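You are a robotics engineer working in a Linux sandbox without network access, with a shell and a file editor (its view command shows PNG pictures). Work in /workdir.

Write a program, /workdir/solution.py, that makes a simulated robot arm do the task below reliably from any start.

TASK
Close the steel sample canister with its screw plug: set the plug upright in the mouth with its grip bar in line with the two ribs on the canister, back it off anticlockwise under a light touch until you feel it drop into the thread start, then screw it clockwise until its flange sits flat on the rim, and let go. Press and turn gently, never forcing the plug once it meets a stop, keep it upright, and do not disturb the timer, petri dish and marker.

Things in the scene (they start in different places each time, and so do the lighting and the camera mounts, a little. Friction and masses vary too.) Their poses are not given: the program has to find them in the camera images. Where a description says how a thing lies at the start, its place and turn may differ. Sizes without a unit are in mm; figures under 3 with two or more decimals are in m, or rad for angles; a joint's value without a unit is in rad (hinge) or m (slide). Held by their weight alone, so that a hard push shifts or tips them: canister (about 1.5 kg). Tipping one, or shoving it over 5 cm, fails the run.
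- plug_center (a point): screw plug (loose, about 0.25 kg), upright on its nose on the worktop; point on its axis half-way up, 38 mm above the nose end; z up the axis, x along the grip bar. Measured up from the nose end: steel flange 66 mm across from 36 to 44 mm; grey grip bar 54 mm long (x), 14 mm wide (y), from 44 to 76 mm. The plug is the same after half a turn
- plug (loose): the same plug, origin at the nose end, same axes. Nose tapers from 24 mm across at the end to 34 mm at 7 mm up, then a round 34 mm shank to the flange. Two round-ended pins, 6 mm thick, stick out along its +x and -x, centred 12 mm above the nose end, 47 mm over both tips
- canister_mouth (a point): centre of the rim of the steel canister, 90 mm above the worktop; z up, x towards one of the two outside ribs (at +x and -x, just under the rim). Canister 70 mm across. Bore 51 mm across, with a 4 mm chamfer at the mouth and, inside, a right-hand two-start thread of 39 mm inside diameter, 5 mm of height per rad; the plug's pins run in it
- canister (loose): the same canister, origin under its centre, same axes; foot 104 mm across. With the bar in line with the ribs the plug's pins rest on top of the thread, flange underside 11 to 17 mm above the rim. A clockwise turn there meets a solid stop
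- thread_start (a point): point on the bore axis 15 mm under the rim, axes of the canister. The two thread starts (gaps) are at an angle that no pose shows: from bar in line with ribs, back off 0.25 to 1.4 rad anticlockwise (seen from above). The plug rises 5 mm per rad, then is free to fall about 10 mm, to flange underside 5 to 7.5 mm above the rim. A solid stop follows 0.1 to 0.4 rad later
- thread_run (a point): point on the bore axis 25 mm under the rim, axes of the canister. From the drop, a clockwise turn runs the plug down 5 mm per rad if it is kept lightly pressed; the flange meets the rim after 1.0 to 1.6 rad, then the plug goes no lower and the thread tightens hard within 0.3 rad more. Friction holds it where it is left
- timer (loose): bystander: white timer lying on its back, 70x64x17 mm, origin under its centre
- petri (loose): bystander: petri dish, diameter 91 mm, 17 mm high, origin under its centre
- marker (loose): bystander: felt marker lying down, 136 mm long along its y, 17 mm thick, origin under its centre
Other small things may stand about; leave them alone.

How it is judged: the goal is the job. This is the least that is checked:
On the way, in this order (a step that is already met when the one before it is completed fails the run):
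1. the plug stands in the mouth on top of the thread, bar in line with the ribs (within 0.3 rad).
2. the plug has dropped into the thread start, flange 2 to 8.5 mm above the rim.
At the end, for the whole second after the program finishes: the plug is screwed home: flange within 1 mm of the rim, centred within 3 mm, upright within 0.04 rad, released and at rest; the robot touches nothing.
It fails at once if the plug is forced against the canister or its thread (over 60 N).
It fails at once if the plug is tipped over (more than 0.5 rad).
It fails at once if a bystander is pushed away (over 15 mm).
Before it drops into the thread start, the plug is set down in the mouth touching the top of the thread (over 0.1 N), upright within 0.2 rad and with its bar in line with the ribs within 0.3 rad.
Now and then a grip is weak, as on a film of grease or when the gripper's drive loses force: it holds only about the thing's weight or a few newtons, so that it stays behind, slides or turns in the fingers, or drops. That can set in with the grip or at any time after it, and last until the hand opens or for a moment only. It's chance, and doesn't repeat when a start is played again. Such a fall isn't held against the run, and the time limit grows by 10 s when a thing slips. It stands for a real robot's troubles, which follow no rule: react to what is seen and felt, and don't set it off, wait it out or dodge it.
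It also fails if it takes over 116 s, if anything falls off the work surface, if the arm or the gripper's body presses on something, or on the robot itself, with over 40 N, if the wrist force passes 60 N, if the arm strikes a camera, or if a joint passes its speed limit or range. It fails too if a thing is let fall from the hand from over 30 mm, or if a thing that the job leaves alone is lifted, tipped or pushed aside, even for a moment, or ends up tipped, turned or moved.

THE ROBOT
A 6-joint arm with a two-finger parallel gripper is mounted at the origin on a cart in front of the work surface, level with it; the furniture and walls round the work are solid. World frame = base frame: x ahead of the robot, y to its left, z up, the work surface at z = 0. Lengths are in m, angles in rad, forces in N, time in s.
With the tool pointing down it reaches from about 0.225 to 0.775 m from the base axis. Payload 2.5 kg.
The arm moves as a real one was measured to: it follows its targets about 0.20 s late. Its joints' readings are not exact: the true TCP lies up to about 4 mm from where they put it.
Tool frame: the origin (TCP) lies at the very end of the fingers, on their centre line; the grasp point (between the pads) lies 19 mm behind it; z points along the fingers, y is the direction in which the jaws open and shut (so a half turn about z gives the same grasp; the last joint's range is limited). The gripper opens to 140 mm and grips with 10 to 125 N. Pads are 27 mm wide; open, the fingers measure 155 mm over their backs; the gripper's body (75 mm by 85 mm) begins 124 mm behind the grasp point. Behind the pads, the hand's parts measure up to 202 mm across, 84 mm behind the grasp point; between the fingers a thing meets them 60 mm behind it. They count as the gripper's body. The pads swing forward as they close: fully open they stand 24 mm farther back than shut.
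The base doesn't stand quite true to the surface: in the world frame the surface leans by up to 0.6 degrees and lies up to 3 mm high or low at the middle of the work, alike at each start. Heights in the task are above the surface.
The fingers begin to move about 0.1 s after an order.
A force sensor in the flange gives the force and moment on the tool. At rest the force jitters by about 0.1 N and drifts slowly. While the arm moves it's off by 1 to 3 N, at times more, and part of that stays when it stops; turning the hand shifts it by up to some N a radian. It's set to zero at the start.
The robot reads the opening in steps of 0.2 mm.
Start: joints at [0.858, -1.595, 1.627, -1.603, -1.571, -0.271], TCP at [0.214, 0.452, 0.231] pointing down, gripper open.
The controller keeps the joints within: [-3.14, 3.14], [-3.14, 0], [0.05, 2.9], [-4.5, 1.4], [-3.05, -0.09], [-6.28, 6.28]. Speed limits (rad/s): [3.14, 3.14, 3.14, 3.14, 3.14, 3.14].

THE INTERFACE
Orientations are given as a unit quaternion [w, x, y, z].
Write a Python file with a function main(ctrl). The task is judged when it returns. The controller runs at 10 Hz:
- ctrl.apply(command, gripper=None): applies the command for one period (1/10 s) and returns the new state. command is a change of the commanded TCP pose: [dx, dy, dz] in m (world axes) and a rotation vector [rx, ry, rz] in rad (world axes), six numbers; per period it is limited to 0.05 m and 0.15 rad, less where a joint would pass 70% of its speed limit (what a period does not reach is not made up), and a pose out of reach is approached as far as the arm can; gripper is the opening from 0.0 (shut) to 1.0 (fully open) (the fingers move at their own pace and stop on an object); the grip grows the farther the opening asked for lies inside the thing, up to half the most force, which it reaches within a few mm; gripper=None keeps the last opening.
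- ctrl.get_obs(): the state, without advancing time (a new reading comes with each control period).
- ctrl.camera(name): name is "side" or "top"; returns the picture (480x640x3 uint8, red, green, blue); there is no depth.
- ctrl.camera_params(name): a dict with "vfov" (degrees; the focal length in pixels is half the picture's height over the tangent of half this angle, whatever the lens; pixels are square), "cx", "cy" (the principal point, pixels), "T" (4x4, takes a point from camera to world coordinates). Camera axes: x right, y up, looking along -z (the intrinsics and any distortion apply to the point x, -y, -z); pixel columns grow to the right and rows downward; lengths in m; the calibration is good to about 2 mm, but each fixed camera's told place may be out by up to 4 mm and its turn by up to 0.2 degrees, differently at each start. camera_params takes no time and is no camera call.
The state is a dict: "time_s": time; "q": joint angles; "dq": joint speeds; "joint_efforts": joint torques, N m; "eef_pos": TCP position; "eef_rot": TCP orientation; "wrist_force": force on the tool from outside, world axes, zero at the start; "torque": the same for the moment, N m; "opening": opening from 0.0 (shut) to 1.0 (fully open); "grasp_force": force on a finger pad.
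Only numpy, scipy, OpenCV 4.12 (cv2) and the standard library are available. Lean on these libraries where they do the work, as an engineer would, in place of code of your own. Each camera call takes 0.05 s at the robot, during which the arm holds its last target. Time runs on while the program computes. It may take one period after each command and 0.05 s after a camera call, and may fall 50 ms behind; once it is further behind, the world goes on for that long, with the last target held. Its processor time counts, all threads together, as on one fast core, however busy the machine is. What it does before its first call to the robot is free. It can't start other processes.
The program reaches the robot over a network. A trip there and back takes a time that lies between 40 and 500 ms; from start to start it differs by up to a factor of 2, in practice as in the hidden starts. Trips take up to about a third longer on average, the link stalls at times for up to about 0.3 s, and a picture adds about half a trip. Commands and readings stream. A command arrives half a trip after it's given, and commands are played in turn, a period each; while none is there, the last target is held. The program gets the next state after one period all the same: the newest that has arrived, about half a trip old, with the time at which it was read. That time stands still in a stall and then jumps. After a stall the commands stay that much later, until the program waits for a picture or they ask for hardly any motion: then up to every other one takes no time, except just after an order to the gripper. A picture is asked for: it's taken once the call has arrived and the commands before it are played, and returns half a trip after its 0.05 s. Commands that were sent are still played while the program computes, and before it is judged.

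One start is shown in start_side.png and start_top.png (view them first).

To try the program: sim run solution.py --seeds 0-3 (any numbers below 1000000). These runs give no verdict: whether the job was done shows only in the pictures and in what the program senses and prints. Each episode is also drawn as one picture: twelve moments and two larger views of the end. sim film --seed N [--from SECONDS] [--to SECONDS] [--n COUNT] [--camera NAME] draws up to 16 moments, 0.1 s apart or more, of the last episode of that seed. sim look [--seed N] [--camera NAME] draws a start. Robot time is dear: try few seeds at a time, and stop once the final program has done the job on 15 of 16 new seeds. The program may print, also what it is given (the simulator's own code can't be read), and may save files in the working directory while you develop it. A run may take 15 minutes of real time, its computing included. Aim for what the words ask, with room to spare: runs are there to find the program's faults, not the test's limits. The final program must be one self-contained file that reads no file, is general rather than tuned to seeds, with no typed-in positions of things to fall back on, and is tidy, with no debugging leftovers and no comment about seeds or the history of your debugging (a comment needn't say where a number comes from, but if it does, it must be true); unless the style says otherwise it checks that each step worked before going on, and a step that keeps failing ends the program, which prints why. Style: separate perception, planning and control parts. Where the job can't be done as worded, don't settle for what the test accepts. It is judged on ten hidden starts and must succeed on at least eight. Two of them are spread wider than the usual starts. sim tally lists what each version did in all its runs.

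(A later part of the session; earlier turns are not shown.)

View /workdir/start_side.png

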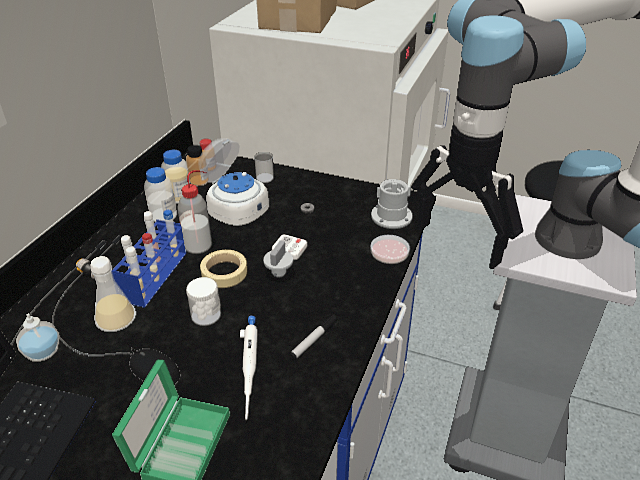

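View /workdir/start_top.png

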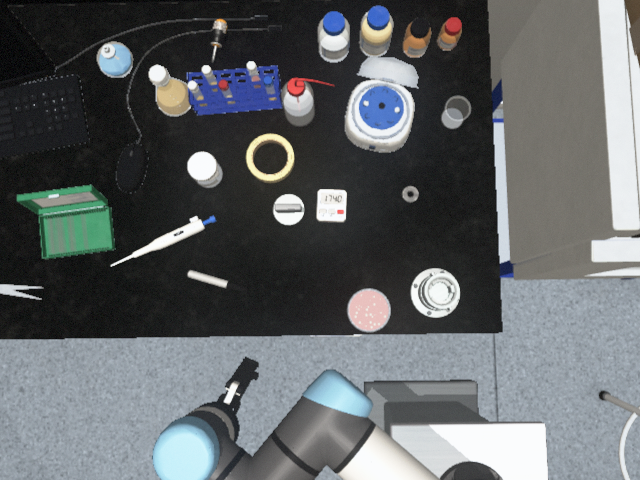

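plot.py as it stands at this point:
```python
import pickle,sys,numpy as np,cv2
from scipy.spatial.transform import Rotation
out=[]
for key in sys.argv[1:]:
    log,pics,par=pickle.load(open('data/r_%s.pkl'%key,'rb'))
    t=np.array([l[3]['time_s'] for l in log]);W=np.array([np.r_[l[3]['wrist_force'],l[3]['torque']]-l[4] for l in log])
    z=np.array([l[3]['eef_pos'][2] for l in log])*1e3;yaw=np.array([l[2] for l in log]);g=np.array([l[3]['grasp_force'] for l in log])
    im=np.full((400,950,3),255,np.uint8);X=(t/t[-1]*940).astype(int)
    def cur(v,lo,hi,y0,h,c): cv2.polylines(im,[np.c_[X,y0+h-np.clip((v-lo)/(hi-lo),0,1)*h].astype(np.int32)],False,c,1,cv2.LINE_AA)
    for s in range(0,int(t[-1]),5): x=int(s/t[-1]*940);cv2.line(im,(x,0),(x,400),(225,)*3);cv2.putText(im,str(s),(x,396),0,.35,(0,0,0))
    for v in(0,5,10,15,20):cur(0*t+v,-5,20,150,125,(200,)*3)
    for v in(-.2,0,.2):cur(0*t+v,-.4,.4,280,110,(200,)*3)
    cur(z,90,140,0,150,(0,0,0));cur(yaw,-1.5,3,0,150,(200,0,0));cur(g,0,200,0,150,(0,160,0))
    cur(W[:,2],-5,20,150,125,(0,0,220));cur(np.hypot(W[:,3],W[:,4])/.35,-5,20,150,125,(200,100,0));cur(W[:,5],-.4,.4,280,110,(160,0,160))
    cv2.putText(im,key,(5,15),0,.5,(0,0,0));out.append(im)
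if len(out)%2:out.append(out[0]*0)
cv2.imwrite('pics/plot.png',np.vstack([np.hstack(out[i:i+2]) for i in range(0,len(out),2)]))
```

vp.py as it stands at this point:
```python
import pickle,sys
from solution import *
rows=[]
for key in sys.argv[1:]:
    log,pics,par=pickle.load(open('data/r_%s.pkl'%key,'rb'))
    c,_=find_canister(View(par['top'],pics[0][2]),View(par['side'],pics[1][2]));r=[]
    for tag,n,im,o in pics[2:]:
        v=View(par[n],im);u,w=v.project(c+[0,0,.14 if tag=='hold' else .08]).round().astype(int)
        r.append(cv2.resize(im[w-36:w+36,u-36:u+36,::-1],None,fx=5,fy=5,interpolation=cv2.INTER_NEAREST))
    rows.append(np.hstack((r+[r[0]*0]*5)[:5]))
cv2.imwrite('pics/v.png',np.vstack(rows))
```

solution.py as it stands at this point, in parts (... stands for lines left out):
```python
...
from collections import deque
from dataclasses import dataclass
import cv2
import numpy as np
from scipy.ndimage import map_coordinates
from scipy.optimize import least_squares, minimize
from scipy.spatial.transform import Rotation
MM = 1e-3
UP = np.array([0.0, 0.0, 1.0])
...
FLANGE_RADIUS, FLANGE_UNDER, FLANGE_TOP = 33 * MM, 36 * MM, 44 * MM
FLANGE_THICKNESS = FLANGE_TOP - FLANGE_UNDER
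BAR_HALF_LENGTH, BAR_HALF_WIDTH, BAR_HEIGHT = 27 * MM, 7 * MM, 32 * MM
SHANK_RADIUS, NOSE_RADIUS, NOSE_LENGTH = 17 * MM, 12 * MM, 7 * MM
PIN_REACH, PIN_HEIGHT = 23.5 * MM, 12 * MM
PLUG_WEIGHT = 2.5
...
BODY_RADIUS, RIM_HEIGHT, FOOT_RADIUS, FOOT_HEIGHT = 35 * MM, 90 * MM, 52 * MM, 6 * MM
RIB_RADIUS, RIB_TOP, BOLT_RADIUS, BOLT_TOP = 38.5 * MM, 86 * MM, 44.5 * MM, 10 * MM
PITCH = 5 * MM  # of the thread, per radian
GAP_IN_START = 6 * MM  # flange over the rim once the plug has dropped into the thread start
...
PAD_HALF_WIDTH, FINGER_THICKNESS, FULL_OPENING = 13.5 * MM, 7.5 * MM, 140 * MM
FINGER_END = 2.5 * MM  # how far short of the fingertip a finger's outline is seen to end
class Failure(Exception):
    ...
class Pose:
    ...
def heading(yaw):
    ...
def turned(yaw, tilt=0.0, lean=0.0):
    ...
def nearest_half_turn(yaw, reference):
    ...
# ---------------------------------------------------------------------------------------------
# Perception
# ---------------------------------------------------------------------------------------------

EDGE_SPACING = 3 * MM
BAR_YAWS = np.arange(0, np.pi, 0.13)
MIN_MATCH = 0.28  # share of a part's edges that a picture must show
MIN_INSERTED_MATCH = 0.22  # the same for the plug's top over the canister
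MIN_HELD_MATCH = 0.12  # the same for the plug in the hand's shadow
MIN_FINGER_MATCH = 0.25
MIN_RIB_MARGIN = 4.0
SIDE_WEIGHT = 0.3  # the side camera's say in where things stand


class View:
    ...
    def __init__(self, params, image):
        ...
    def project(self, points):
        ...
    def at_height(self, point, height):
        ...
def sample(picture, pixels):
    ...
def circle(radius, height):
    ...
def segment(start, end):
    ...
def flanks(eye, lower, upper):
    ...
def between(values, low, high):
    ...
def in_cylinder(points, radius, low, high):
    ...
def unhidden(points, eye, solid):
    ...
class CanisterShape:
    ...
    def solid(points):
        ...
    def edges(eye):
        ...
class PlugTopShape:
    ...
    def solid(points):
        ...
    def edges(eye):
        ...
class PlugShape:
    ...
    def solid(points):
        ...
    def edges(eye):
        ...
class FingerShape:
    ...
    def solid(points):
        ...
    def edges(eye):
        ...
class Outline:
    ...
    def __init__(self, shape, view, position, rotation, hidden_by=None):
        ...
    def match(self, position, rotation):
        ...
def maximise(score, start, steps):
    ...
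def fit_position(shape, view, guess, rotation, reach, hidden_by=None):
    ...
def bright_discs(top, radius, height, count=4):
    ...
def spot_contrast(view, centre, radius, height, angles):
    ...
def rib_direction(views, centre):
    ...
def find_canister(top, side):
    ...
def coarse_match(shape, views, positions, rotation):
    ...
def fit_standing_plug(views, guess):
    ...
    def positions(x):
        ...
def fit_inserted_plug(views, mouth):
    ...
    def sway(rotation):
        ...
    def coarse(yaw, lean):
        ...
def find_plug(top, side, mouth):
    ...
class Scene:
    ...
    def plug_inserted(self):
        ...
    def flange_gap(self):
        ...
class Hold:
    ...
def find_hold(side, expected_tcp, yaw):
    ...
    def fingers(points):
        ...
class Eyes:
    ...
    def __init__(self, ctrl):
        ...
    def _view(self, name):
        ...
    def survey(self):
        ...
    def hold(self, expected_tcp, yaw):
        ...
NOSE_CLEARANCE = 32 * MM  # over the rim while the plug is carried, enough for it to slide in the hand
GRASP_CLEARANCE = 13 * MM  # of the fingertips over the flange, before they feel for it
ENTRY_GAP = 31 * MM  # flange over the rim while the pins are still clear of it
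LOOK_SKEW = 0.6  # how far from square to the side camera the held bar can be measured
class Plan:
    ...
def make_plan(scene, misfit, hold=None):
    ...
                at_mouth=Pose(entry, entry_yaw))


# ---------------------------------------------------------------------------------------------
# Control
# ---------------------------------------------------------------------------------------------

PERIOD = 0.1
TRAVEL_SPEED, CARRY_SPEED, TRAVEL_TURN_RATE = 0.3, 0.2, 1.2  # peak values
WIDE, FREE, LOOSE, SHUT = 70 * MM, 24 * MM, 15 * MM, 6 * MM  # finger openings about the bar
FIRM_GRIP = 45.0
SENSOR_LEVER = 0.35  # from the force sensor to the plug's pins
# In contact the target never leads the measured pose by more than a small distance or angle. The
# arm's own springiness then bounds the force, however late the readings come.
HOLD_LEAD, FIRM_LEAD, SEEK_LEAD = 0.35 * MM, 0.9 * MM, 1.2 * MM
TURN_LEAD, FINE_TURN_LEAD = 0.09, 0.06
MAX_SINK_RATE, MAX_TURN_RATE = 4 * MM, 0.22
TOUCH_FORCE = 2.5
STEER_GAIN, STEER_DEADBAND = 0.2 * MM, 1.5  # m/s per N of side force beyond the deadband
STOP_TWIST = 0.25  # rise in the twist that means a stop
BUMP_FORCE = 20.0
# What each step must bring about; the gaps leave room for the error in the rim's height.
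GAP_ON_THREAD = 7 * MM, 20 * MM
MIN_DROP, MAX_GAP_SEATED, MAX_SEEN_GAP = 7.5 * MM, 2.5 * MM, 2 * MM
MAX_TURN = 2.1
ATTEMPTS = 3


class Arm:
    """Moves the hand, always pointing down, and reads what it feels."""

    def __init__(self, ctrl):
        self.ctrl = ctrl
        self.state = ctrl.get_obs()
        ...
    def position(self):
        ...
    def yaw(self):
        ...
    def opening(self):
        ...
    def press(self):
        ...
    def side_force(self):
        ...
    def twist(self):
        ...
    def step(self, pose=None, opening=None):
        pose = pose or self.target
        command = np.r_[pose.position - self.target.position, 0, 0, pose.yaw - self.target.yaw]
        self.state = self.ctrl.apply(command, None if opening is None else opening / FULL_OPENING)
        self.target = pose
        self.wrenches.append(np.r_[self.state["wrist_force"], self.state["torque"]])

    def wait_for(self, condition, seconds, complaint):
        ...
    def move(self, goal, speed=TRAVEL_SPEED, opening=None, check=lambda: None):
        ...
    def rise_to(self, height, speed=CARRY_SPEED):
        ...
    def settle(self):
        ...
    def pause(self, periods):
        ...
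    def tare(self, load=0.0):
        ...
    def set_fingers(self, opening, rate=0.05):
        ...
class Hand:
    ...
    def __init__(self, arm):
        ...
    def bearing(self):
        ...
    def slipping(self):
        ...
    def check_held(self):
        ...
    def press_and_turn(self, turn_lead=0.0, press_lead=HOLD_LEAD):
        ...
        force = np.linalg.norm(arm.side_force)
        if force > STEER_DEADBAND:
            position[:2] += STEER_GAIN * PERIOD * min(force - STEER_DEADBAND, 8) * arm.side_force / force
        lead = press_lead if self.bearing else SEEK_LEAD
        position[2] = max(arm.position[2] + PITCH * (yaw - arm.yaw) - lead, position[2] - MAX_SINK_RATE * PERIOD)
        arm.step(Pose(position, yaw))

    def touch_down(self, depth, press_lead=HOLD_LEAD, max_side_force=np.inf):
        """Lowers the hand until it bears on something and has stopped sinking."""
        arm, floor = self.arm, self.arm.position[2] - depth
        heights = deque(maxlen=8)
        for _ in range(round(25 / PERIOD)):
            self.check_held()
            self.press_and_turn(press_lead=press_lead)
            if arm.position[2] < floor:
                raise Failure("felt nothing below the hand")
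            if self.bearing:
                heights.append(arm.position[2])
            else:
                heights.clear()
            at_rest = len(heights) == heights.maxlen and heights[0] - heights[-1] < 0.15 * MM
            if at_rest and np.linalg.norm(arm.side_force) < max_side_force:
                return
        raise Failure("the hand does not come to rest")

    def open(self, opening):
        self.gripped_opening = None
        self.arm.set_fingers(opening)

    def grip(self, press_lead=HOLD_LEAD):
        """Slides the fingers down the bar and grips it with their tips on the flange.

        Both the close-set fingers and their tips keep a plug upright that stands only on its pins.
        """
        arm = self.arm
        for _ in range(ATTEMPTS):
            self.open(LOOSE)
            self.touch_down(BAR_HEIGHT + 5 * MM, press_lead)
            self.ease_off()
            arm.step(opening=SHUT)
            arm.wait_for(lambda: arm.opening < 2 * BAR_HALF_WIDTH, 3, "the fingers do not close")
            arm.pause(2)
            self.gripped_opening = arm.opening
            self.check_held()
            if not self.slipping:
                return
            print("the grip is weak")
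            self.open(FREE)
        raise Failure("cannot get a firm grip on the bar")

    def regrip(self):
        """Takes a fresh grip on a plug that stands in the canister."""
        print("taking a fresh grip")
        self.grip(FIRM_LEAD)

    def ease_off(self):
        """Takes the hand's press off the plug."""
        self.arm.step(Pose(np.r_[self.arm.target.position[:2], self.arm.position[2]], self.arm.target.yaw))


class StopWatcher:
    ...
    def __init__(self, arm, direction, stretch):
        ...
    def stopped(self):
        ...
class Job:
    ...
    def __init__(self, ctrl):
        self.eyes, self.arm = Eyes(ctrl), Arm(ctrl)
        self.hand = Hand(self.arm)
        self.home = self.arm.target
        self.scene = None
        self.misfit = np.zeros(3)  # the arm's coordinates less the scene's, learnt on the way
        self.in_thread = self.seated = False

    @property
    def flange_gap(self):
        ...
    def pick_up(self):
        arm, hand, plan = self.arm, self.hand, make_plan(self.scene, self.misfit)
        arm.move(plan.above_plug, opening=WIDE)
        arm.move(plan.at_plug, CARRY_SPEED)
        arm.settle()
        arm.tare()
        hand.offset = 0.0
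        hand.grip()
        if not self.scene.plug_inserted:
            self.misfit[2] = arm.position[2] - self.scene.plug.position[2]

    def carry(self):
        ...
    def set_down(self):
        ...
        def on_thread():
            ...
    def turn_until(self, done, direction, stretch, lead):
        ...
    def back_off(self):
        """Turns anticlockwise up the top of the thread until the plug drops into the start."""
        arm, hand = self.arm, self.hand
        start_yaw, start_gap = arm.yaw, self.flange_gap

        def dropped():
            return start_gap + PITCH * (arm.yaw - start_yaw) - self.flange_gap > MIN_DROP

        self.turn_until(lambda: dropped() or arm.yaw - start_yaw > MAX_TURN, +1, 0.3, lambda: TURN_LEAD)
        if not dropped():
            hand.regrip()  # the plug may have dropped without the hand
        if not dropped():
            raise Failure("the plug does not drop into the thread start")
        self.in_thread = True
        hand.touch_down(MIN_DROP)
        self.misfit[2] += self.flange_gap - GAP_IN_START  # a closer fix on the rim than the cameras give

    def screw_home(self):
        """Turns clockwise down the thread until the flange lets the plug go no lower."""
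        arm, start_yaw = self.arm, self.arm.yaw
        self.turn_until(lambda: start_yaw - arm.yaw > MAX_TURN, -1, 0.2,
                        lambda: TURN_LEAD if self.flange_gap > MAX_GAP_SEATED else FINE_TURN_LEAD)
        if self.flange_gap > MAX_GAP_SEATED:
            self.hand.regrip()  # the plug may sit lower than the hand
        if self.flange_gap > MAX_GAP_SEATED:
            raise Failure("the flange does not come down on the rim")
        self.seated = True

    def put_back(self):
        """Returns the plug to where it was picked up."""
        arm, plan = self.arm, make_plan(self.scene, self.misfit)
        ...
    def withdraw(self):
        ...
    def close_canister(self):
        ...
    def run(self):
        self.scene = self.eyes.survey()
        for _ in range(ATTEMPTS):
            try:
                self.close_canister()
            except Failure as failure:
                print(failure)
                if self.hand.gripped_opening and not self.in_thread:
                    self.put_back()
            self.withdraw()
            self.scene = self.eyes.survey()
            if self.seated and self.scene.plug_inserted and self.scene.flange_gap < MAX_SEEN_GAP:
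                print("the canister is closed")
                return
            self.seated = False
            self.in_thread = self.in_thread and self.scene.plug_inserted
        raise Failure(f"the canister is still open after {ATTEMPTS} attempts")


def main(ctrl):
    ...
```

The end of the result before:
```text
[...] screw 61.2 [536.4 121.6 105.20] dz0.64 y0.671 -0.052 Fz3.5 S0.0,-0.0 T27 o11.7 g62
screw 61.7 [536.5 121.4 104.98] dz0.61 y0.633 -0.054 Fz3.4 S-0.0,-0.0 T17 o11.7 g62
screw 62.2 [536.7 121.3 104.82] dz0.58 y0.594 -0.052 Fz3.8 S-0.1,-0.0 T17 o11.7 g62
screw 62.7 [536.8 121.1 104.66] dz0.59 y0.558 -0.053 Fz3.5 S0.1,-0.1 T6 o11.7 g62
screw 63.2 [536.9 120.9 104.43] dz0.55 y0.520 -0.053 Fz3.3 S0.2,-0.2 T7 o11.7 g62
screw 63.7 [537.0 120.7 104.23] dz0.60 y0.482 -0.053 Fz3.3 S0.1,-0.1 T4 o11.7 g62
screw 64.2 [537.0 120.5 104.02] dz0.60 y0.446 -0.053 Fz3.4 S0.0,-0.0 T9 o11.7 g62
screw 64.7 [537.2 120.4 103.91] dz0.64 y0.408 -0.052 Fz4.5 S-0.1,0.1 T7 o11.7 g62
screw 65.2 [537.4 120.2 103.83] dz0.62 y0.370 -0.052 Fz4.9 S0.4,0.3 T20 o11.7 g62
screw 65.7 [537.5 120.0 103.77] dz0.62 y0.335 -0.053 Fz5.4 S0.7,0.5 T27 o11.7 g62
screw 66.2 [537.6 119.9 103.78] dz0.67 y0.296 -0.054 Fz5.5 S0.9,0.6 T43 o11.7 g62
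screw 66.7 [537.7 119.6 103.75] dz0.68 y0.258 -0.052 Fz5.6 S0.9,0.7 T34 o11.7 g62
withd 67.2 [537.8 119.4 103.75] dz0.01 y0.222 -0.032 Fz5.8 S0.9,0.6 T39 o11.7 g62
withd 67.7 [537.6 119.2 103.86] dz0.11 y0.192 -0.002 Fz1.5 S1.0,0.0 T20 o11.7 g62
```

```bash
cd /workdir; python3 - <<'E'
s=open('solution.py').read()
def rep(a,b):
    global s
    assert s.count(a)==1,(s.count(a),a)
    s=s.replace(a,b)
rep("HOLD_LEAD, FIRM_LEAD, SEEK_LEAD = 0.35 * MM, 0.9 * MM, 1.2 * MM","HOLD_LEAD, SEEK_LEAD = 0.35 * MM, 1.2 * MM")
rep("self.grip(FIRM_LEAD)","self.grip(SEEK_LEAD)  # the leaning plug drags on the pads")
rep("24 * MM, 15 * MM, 6 * MM","24 * MM, 15.2 * MM, 6 * MM")
rep("range(round(25 / PERIOD))","range(round(35 / PERIOD))")
rep("MIN_INSERTED_MATCH = 0.22","MIN_INSERTED_MATCH = 0.23")
rep("7.5 * MM, 2.5 * MM, 2 * MM","7.5 * MM, 3 * MM, 2 * MM")
rep("MAX_TURN = 2.1\n","MAX_TURN = 2.1\nBACK_OFF_STRETCH, SCREW_STRETCH = 0.3, 0.2  # turns over which an unchanged height means a stop\n")
rep("+1, 0.3, lambda","+1, BACK_OFF_STRETCH,\n                        lambda")
rep("-1, 0.2,\n","-1, SCREW_STRETCH,\n")
rep('''            raise Failure("the flange does not come down on the rim")
''','''            raise Failure("the flange does not come down on the rim")
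        # A plug held a little askew meets the rim early with its flange's edge. To lie flat once
        # it is let go, it needs the rest of its run.
        end_yaw = arm.yaw + SCREW_STRETCH - self.flange_gap / PITCH
        self.turn_until(lambda: arm.yaw <= end_yaw, -1, MAX_TURN, lambda: FINE_TURN_LEAD)
''')
open('solution.py','w').write(s)
E
rm -f l2.txt; for k in 1:19 3:18 2:20; do cat solution.py <(sed "/#EXTRA/r f${k%:*}.py" wrap.py) > dev.py; sim run dev.py --seeds ${k#*:} >> l2.txt; done; sed 's/peaks (.*): //; s/array//g; s/broadside.*//' l2.txt;  python3 plot.py $(awk '/key/{print $2}' l2.txt); python3 vp.py $(awk '/key/{print $2}' l2.txt)
```

View /workdir/pics/plot.png

View /workdir/pics/v.png

```text
seed 19: ran (51.48 s, 3.15 s of it while the program computed)
  {'wrist_N': 9.55, 'joint_speed': 0.32}
  printed:
        Scene(mouth=([0.5509, 0.1355, 0.09  ]), rib_yaw=(2.705260340591211), plug=Pose(position=([0.5057, 0.4708, 0.0424]), yaw=(2.1494532842682483)), 
      pick_up t=14.6 gap=-55.6 yaw=-0.99 lvl=6.2 [-0.0451  0.3354] [0. 0.]
      set_down t=15.8 gap=0.3 yaw=-0.99 lvl=6.2 [-0.045   0.3355] [0. 0.]
    the plug is not in the hand
      withdraw t=21.1 gap=144.8 yaw=0.85 lvl=6.2 [-0.2983  0.3192] [0. 0.]
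        Scene(mouth=([0.5509, 0.1355, 0.09  ]), rib_yaw=(2.705260340591211), plug=Pose(position=([0.5077, 0.4721, 0.0422]), yaw=(2.1361031634122947)), 
      pick_up t=30.8 gap=-25.0 yaw=-1.01 lvl=6.2 [-0.0432  0.3365] [0. 0.]
    the arm does not reach its target
      withdraw t=34.5 gap=144.9 yaw=0.84 lvl=6.2 [-0.298   0.3194] [0. 0.]
        Scene(mouth=([0.5509, 0.1355, 0.09  ]), rib_yaw=(2.705260340591211), plug=Pose(position=([0.5077, 0.4721, 0.0422]), yaw=(2.1344710761830665)), 
      pick_up t=44.2 gap=-25.0 yaw=-1.01 lvl=6.2 [-0.0432  0.3365] [0. 0.]
    the arm does not reach its target
      withdraw t=47.9 gap=144.9 yaw=0.84 lvl=6.2 [-0.298   0.3194] [0. 0.]
        Scene(mouth=([0.5509, 0.1355, 0.09  ]), rib_yaw=(2.705260340591211), plug=Pose(position=([0.5077, 0.4721, 0.0422]), yaw=(2.136852686174464)), 
    giving up: the canister is still open after 3 attempts
    key 83668
seed 19 drawn, picture: /workdir/pics/film_40_19.png
1 run
seed 18: ran (87.33 s, 3.55 s of it while the program computed)
  {'wrist_N': 13.1, 'joint_speed': 0.32}
  printed:
        Scene(mouth=([0.5372, 0.1142, 0.09  ]), rib_yaw=(2.7401669256310974), plug=Pose(position=([0.4088, 0.3184, 0.0428]), yaw=(0.3758850618903911)), 
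      pick_up t=12.7 gap=-55.2 yaw=0.38 lvl=5.4 [-0.1282  0.2041] [0. 0.]
        Hold(tcp=([0.5366, 0.1177, 0.1657]), offset=(0.0011281386419575376), slide=(0.0005), tilt=(0.004004343262614267))
      set_down t=18.0 gap=67.9 yaw=-0.26 lvl=5.4 [-0.001   0.0003] [ 0.0006 -0.0035]
    the plug is not in the hand
      withdraw t=22.6 gap=127.9 yaw=0.94 lvl=5.4 [-0.2821  0.2938] [ 0.0006 -0.0035]
        Scene(mouth=([0.5373, 0.1143, 0.09  ]), rib_yaw=(2.722713633111154), plug=Pose(position=([0.5373, 0.1143, 0.1063]), yaw=(2.348781650484229)), 
      pick_up t=39.2 gap=9.7 yaw=-0.79 lvl=5.4 [ 0.0009 -0.0034] [ 0.0006 -0.0035]
        Hold(tcp=([0.5371, 0.115 , 0.1657]), offset=(0.002695347718106459), slide=(0.0005), tilt=(0.021731326588946855))
      set_down t=53.8 gap=11.8 yaw=-0.42 lvl=5.4 [ 0.0006 -0.0042] [ 0.0006 -0.0042]
      back_off t=68.3 gap=6.0 yaw=0.85 lvl=5.3 [ 0.0003 -0.0042] [ 0.0006 -0.0042]
      screw_home t=78.7 gap=1.3 yaw=-0.34 lvl=5.3 [ 0.0007 -0.0039] [ 0.0006 -0.0042]
      withdraw t=83.5 gap=128.0 yaw=0.93 lvl=5.3 [-0.2809  0.2902] [ 0.0006 -0.0042]
        Scene(mouth=([0.5372, 0.1144, 0.09  ]), rib_yaw=(2.7401669256310974), plug=Pose(position=([0.5372, 0.1144, 0.0991]), yaw=(2.742663351540856)), 
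    the canister is closed
    key 75239
seed 18 drawn, picture: /workdir/pics/film_41_18.png
1 run
seed 20: ran (113.42 s, 3.76 s of it while the program computed)
  {'wrist_N': 18.83, 'joint_speed': 0.36}
  printed:
        Scene(mouth=([0.4706, 0.0056, 0.09  ]), rib_yaw=(0.0), plug=Pose(position=([0.4754, 0.2763, 0.043 ]), yaw=(2.1127804027768695)), 
      pick_up t=14.3 gap=-55.0 yaw=-1.03 lvl=5.8 [0.0051 0.2708] [0. 0.]
        Hold(tcp=([ 0.4717, -0.0037,  0.1658]), offset=(-0.0049455214867636385), slide=(0.011499999999999998), tilt=(-0.2670866911559376))
    taking a fresh grip
      set_down t=50.0 gap=12.5 yaw=-0.00 lvl=5.8 [-0.0013  0.0096] [-0.0012  0.0096]
      back_off t=62.4 gap=6.0 yaw=0.85 lvl=5.8 [-0.0013  0.0094] [-0.0012  0.0096]
    taking a fresh grip
      screw_home t=74.9 gap=1.0 yaw=-0.13 lvl=5.8 [-0.0013  0.0091] [-0.0012  0.0096]
      withdraw t=79.9 gap=127.5 yaw=0.96 lvl=5.8 [-0.2208  0.3941] [-0.0012  0.0096]
        Scene(mouth=([0.4707, 0.0055, 0.09  ]), rib_yaw=(0.03490658503988659), plug=Pose(position=([0.4707, 0.0055, 0.1   ]), yaw=(2.9463588272298145)), 
      pick_up t=98.4 gap=0.0 yaw=-0.20 lvl=5.8 [-0.0011  0.0096] [-0.0012  0.0096]
    taking a fresh grip
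      screw_home t=104.2 gap=-0.3 yaw=-0.46 lvl=5.8 [-0.0011  0.0096] [-0.0012  0.0096]
      withdraw t=109.3 gap=127.5 yaw=0.87 lvl=5.8 [-0.2159  0.3782] [-0.0012  0.0096]
        Scene(mouth=([0.4707, 0.0054, 0.09  ]), rib_yaw=(0.017453292519943295), plug=Pose(position=([0.4707, 0.0054, 0.1   ]), yaw=(2.5847660015958325)), 
    the canister is closed
    key 83982
seed 20 drawn, picture: /workdir/pics/film_42_20.png
1 run
```

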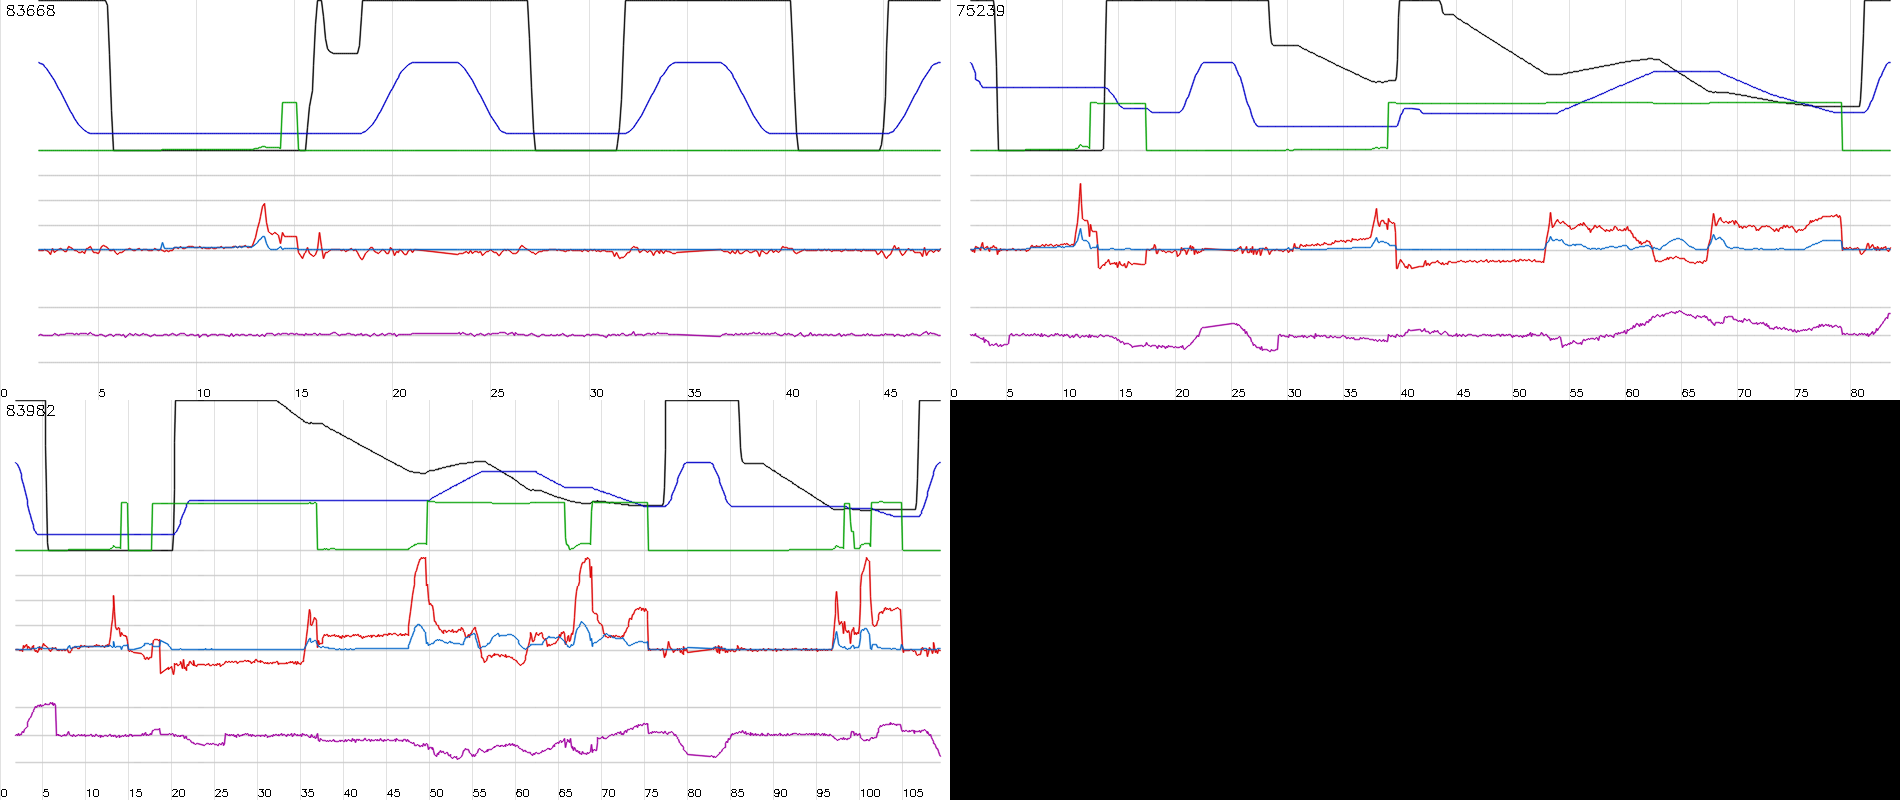

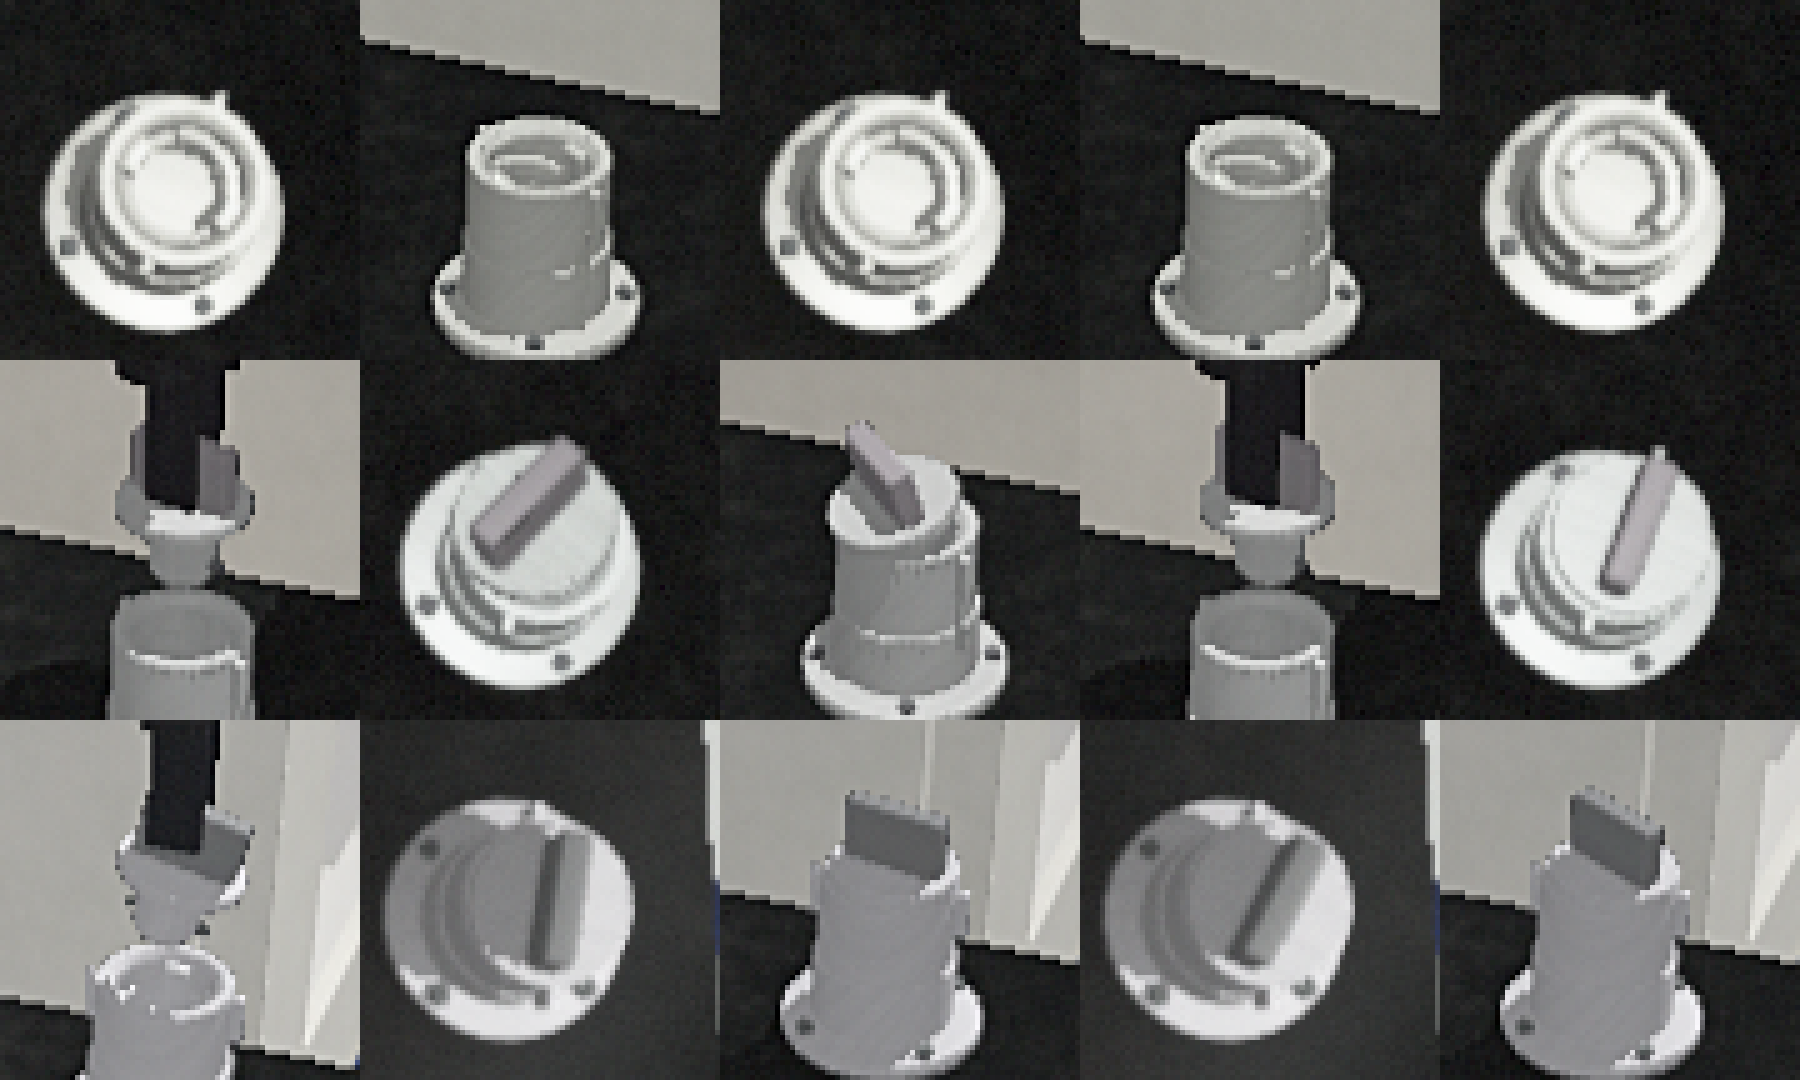

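```bash
cd /workdir; python3 - <<'E'
s=open('solution.py').read()
def rep(a,b):
    global s
    assert s.count(a)==1,(s.count(a),a)
    s=s.replace(a,b)
rep('''        pose = pose or self.target
        command = np.r_[pose.position - self.target.position, 0, 0, pose.yaw - self.target.yaw]
        self.state = self.ctrl.apply(command, None if opening is None else opening / FULL_OPENING)
        self.target = pose
''','''        """One period towards the pose, kept within what the controller carries out in full."""
        pose = pose or self.target
        shift = pose.position - self.target.position
        shift *= MAX_STEP / max(np.linalg.norm(shift), MAX_STEP)
        turn = np.clip(pose.yaw - self.target.yaw, -MAX_STEP_TURN, MAX_STEP_TURN)
        self.state = self.ctrl.apply(np.r_[shift, 0, 0, turn], None if opening is None else opening / FULL_OPENING)
        self.target = Pose(self.target.position + shift, self.target.yaw + turn)
''')
rep("PERIOD = 0.1\n","PERIOD, MAX_STEP, MAX_STEP_TURN = 0.1, 35 * MM, 0.13\n")
rep('''        self.arm.step(Pose(np.r_[self.arm.target.position[:2], self.arm.position[2]], self.arm.target.yaw))
''','''        target = self.arm.target
        lead = np.clip(self.arm.position[2] - target.position[2], 0, SEEK_LEAD)
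        self.arm.step(Pose(target.position + lead * UP, target.yaw))
''')
rep("def touch_down(self, depth, press_lead=HOLD_LEAD, max_side_force=np.inf):\n        \"\"\"Lowers the hand until it bears on something and has stopped sinking.\"\"\"",
"def touch_down(self, depth, drag=0.0, max_side_force=np.inf):\n        \"\"\"Lowers the hand, through any expected drag, until it bears on something and has stopped sinking.\"\"\"")
rep("        heights = deque(maxlen=8)\n","        heights, pushing = deque(maxlen=8), drag > 0\n")
rep("            self.press_and_turn(press_lead=press_lead)\n","            pushing = pushing and arm.press < TOUCH_FORCE + drag\n            self.press_and_turn(press_lead=SEEK_LEAD if pushing else HOLD_LEAD)\n")
rep("def grip(self, press_lead=HOLD_LEAD):","def grip(self, drag=0.0):")
rep("BAR_HEIGHT + 5 * MM, press_lead)","BAR_HEIGHT + 5 * MM, drag)")
rep("self.grip(SEEK_LEAD)  # the leaning plug drags on the pads","self.grip(PAD_DRAG)")
rep("        hand.grip()\n","        hand.grip(PAD_DRAG if self.scene.plug_inserted else 0.0)\n")
rep("TOUCH_FORCE = 2.5\n","TOUCH_FORCE = 2.5\nPAD_DRAG = 4.0  # of a plug that stands in the mouth and leans on the loose fingers\n")
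rep("7.5 * MM, 3 * MM, 2 * MM","7.5 * MM, 3 * MM, 3 * MM")
rep("        arm, start_yaw = self.arm, self.arm.yaw\n","        arm, start_yaw, run = self.arm, self.arm.yaw, self.flange_gap / PITCH\n")
rep('''        end_yaw = arm.yaw + SCREW_STRETCH - self.flange_gap / PITCH
        self.turn_until(lambda: arm.yaw <= end_yaw,''','''        self.turn_until(lambda: start_yaw - arm.yaw > run,''')
rep("ATTEMPTS = 3\n","ATTEMPTS = 3\nLAST_RECHECK = 75.0  # time after which a plug felt to be home is not gripped again\n")
rep('''                return
            self.seated = False
''','''                return
            if self.seated and self.arm.state["time_s"] > LAST_RECHECK:
                raise Failure("the plug felt home, but the cameras do not confirm it and time is short")
            self.seated = False
''')
open('solution.py','w').write(s)
E
rm -f l2.txt; for k in 1:19 2:20; do cat solution.py <(sed "/#EXTRA/r f${k%:*}.py" wrap.py) > dev.py; sim run dev.py --seeds ${k#*:} >> l2.txt; done; sed 's/peaks (.*): //; s/array//g; s/broadside.*//' l2.txt;  python3 plot.py $(awk '/key/{print $2}' l2.txt)
```

View /workdir/pics/plot.png

```text
seed 19: ran (95.92 s, 3.08 s of it while the program computed)
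  {'wrist_N': 10.3, 'joint_speed': 0.32}
  printed:
        Scene(mouth=([0.5509, 0.1355, 0.09  ]), rib_yaw=(2.705260340591211), plug=Pose(position=([0.5057, 0.4708, 0.0424]), yaw=(2.1494532842682483)), 
      pick_up t=14.7 gap=-55.6 yaw=-0.99 lvl=6.3 [-0.0451  0.3354] [0. 0.]
      set_down t=15.9 gap=-0.3 yaw=-0.99 lvl=6.3 [-0.0451  0.3354] [0. 0.]
    the plug is not in the hand
      withdraw t=21.0 gap=127.0 yaw=0.85 lvl=6.3 [-0.2983  0.3192] [0. 0.]
        Scene(mouth=([0.5509, 0.1355, 0.09  ]), rib_yaw=(2.705260340591211), plug=Pose(position=([0.5077, 0.4721, 0.0423]), yaw=(2.1331026955641614)), 
      pick_up t=39.6 gap=-55.7 yaw=-1.01 lvl=6.4 [-0.0431  0.3367] [0. 0.]
        Hold(tcp=([0.5528, 0.1384, 0.1658]), offset=(-0.0003558927229714522), slide=(-0.0015), tilt=(0.004503367628749631))
      set_down t=56.5 gap=13.5 yaw=-0.44 lvl=6.4 [-0.002  -0.0024] [-0.002  -0.0024]
      back_off t=73.6 gap=6.0 yaw=1.19 lvl=14.1 [-0.0019 -0.0021] [-0.002  -0.0024]
      screw_home t=86.8 gap=2.9 yaw=-0.02 lvl=14.1 [-0.0014 -0.0019] [-0.002  -0.0024]
      withdraw t=91.7 gap=119.1 yaw=0.91 lvl=14.1 [-0.2744  0.2586] [-0.002  -0.0024]
        Scene(mouth=([0.5494, 0.1341, 0.09  ]), rib_yaw=(2.530727415391778), plug=Pose(position=([0.5494, 0.1341, 0.102 ]), yaw=(2.917179871945389)), 
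    giving up: the plug felt home, but the cameras do not confirm it and time is short
    key 83668
seed 19 drawn, picture: /workdir/pics/film_43_19.png
1 run
seed 20: ran (86.93 s, 2.36 s of it while the program computed)
  {'wrist_N': 12.79, 'joint_speed': 0.36}
  printed:
        Scene(mouth=([0.4706, 0.0056, 0.09  ]), rib_yaw=(0.0), plug=Pose(position=([0.4754, 0.2763, 0.043 ]), yaw=(2.1127804027768695)), 
      pick_up t=14.4 gap=-55.0 yaw=-1.03 lvl=5.8 [0.0051 0.2708] [0. 0.]
        Hold(tcp=([ 0.4717, -0.0035,  0.1658]), offset=(-0.004958067601849632), slide=(0.011500000000000002), tilt=(-0.26749319201349864))
    taking a fresh grip
      set_down t=50.0 gap=12.8 yaw=-0.00 lvl=5.8 [-0.0011  0.0095] [-0.0012  0.0096]
      back_off t=63.1 gap=6.0 yaw=0.82 lvl=5.2 [-0.0013  0.0091] [-0.0012  0.0096]
    taking a fresh grip
      screw_home t=77.8 gap=1.5 yaw=-0.38 lvl=5.2 [-0.0012  0.0092] [-0.0012  0.0096]
      withdraw t=82.9 gap=128.2 yaw=0.93 lvl=5.2 [-0.2206  0.3942] [-0.0012  0.0096]
        Scene(mouth=([0.4704, 0.0057, 0.09  ]), rib_yaw=(0.0), plug=Pose(position=([0.4704, 0.0057, 0.0993]), yaw=(2.6853168314932234)), 
    the canister is closed
    key 83982
seed 20 drawn, picture: /workdir/pics/film_44_20.png
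1 run
```

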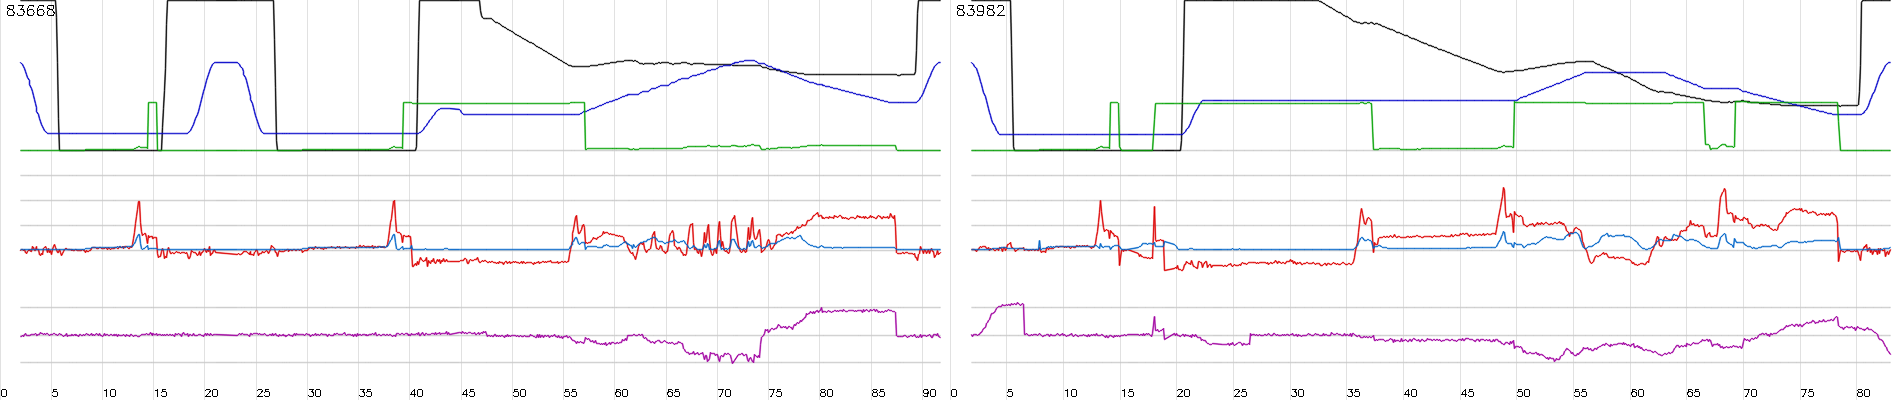

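```bash
cd /workdir; python3 - <<'E'
s=open('solution.py').read()
a=s.index('        start_yaw, start_gap = arm.yaw');b=s.index('        if not dropped():\n            hand.regrip')
s=s[:a]+'''        start_yaw = arm.yaw
        crest = Pose(arm.position, arm.yaw)

        def dropped():
            return crest.position[2] - arm.position[2] > MIN_DROP

        def done():
            nonlocal crest
            if arm.position[2] > crest.position[2]:
                crest = Pose(arm.position, arm.yaw)
            return dropped() or arm.yaw - crest.yaw > BACK_OFF_STRETCH or arm.yaw - start_yaw > MAX_TURN

        self.turn_until(done, +1, BACK_OFF_STRETCH, lambda: TURN_LEAD)
'''+s[b:]
s=s.replace("BACK_OFF_STRETCH, SCREW_STRETCH = 0.3, 0.2  # turns over which an unchanged height means a stop","BACK_OFF_STRETCH, SCREW_STRETCH = 0.35, 0.2  # turns without headway that mean a stop")
open('solution.py','w').write(s)
E
python3 - <<'E'
import pickle,numpy as np,glob
from scipy.spatial.transform import Rotation
for f in glob.glob('/workdir/data/r_*.pkl'):
    log=[l for l in pickle.load(open(f,'rb'))[0] if l[0].startswith('back')]
    if not log: continue
    z=np.array([l[3]['eef_pos'][2] for l in log]);x=np.array([Rotation.from_quat(np.roll(l[3]['eef_rot'],-1)).apply([1,0,0]) for l in log]);y=np.unwrap(np.arctan2(x[:,1],x[:,0]))
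    i=z.argmax();print(f[-9:-4],'drop %.1f past crest %.2f; back-off %.2f'%((z[i]-z[-1])*1e3,y[-1]-y[i],y[-1]-y[0]))
E
sed -i "s/S={'n':0/S={'n':5/" f1.py; cat solution.py <(sed "/#EXTRA/r f1.py" wrap.py) > dev.py; sim run dev.py --seeds 19 > l2.txt; sed 's/peaks (.*): //; s/array//g; s/broadside.*//' l2.txt;  python3 plot.py $(awk '/key/{print $2}' l2.txt)
```

View /workdir/pics/plot.png

```text
27541 drop 10.8 past crest 0.22; back-off 0.91
06256 drop 10.8 past crest 0.18; back-off 0.87
95843 drop 10.8 past crest 0.23; back-off 1.04
36308 drop 10.9 past crest 0.19; back-off 0.53
22791 drop 9.5 past crest 0.10; back-off 0.83
32008 drop 11.2 past crest 0.10; back-off 0.89
87370 drop 11.0 past crest 0.09; back-off 0.59
83668 drop 1.6 past crest 1.11; back-off 1.62
10385 drop 11.0 past crest 0.22; back-off 0.46
33021 drop 11.0 past crest 0.16; back-off 0.95
62345 drop 11.0 past crest 0.20; back-off 1.23
49935 drop 10.8 past crest 0.15; back-off 1.17
54003 drop 10.9 past crest 0.18; back-off 0.47
12433 drop 9.5 past crest 0.12; back-off 0.59
75239 drop 11.2 past crest 0.10; back-off 1.27
03123 drop 10.2 past crest 0.12; back-off 0.98
16558 drop 10.8 past crest 0.19; back-off 0.96
77966 drop 9.7 past crest 0.06; back-off 1.17
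83982 drop 10.4 past crest 0.09; back-off 0.82
96734 drop 10.8 past crest 0.19; back-off 0.68
seed 19: ran (75.43 s, 2.31 s of it while the program computed)
  {'wrist_N': 11.24, 'joint_speed': 0.32}
  printed:
        Scene(mouth=([0.5509, 0.1355, 0.09  ]), rib_yaw=(2.705260340591211), plug=Pose(position=([0.5057, 0.4708, 0.0424]), yaw=(2.1494532842682483)), 
      pick_up t=14.5 gap=-55.6 yaw=-0.99 lvl=6.3 [-0.0451  0.3354] [0. 0.]
        Hold(tcp=([0.5528, 0.1381, 0.1658]), offset=(-0.0007576685099936301), slide=(-0.0009999999999999998), tilt=(0.007572931446196833))
      set_down t=31.9 gap=13.6 yaw=-0.44 lvl=6.3 [-0.0021 -0.002 ] [-0.0022 -0.002 ]
    taking a fresh grip
      back_off t=49.8 gap=6.0 yaw=0.53 lvl=6.4 [-0.0019 -0.0019] [-0.0022 -0.002 ]
      screw_home t=65.8 gap=-0.7 yaw=-0.98 lvl=6.4 [-0.0018 -0.0018] [-0.0022 -0.002 ]
      withdraw t=71.2 gap=126.8 yaw=0.80 lvl=6.4 [-0.2849  0.2688] [-0.0022 -0.002 ]
        Scene(mouth=([0.5509, 0.1354, 0.09  ]), rib_yaw=(2.705260340591211), plug=Pose(position=([0.5509, 0.1354, 0.0964]), yaw=(2.082417783001108)), 
    the canister is closed
    key 83668
seed 19 drawn, picture: /workdir/pics/film_45_19.png
1 run
```

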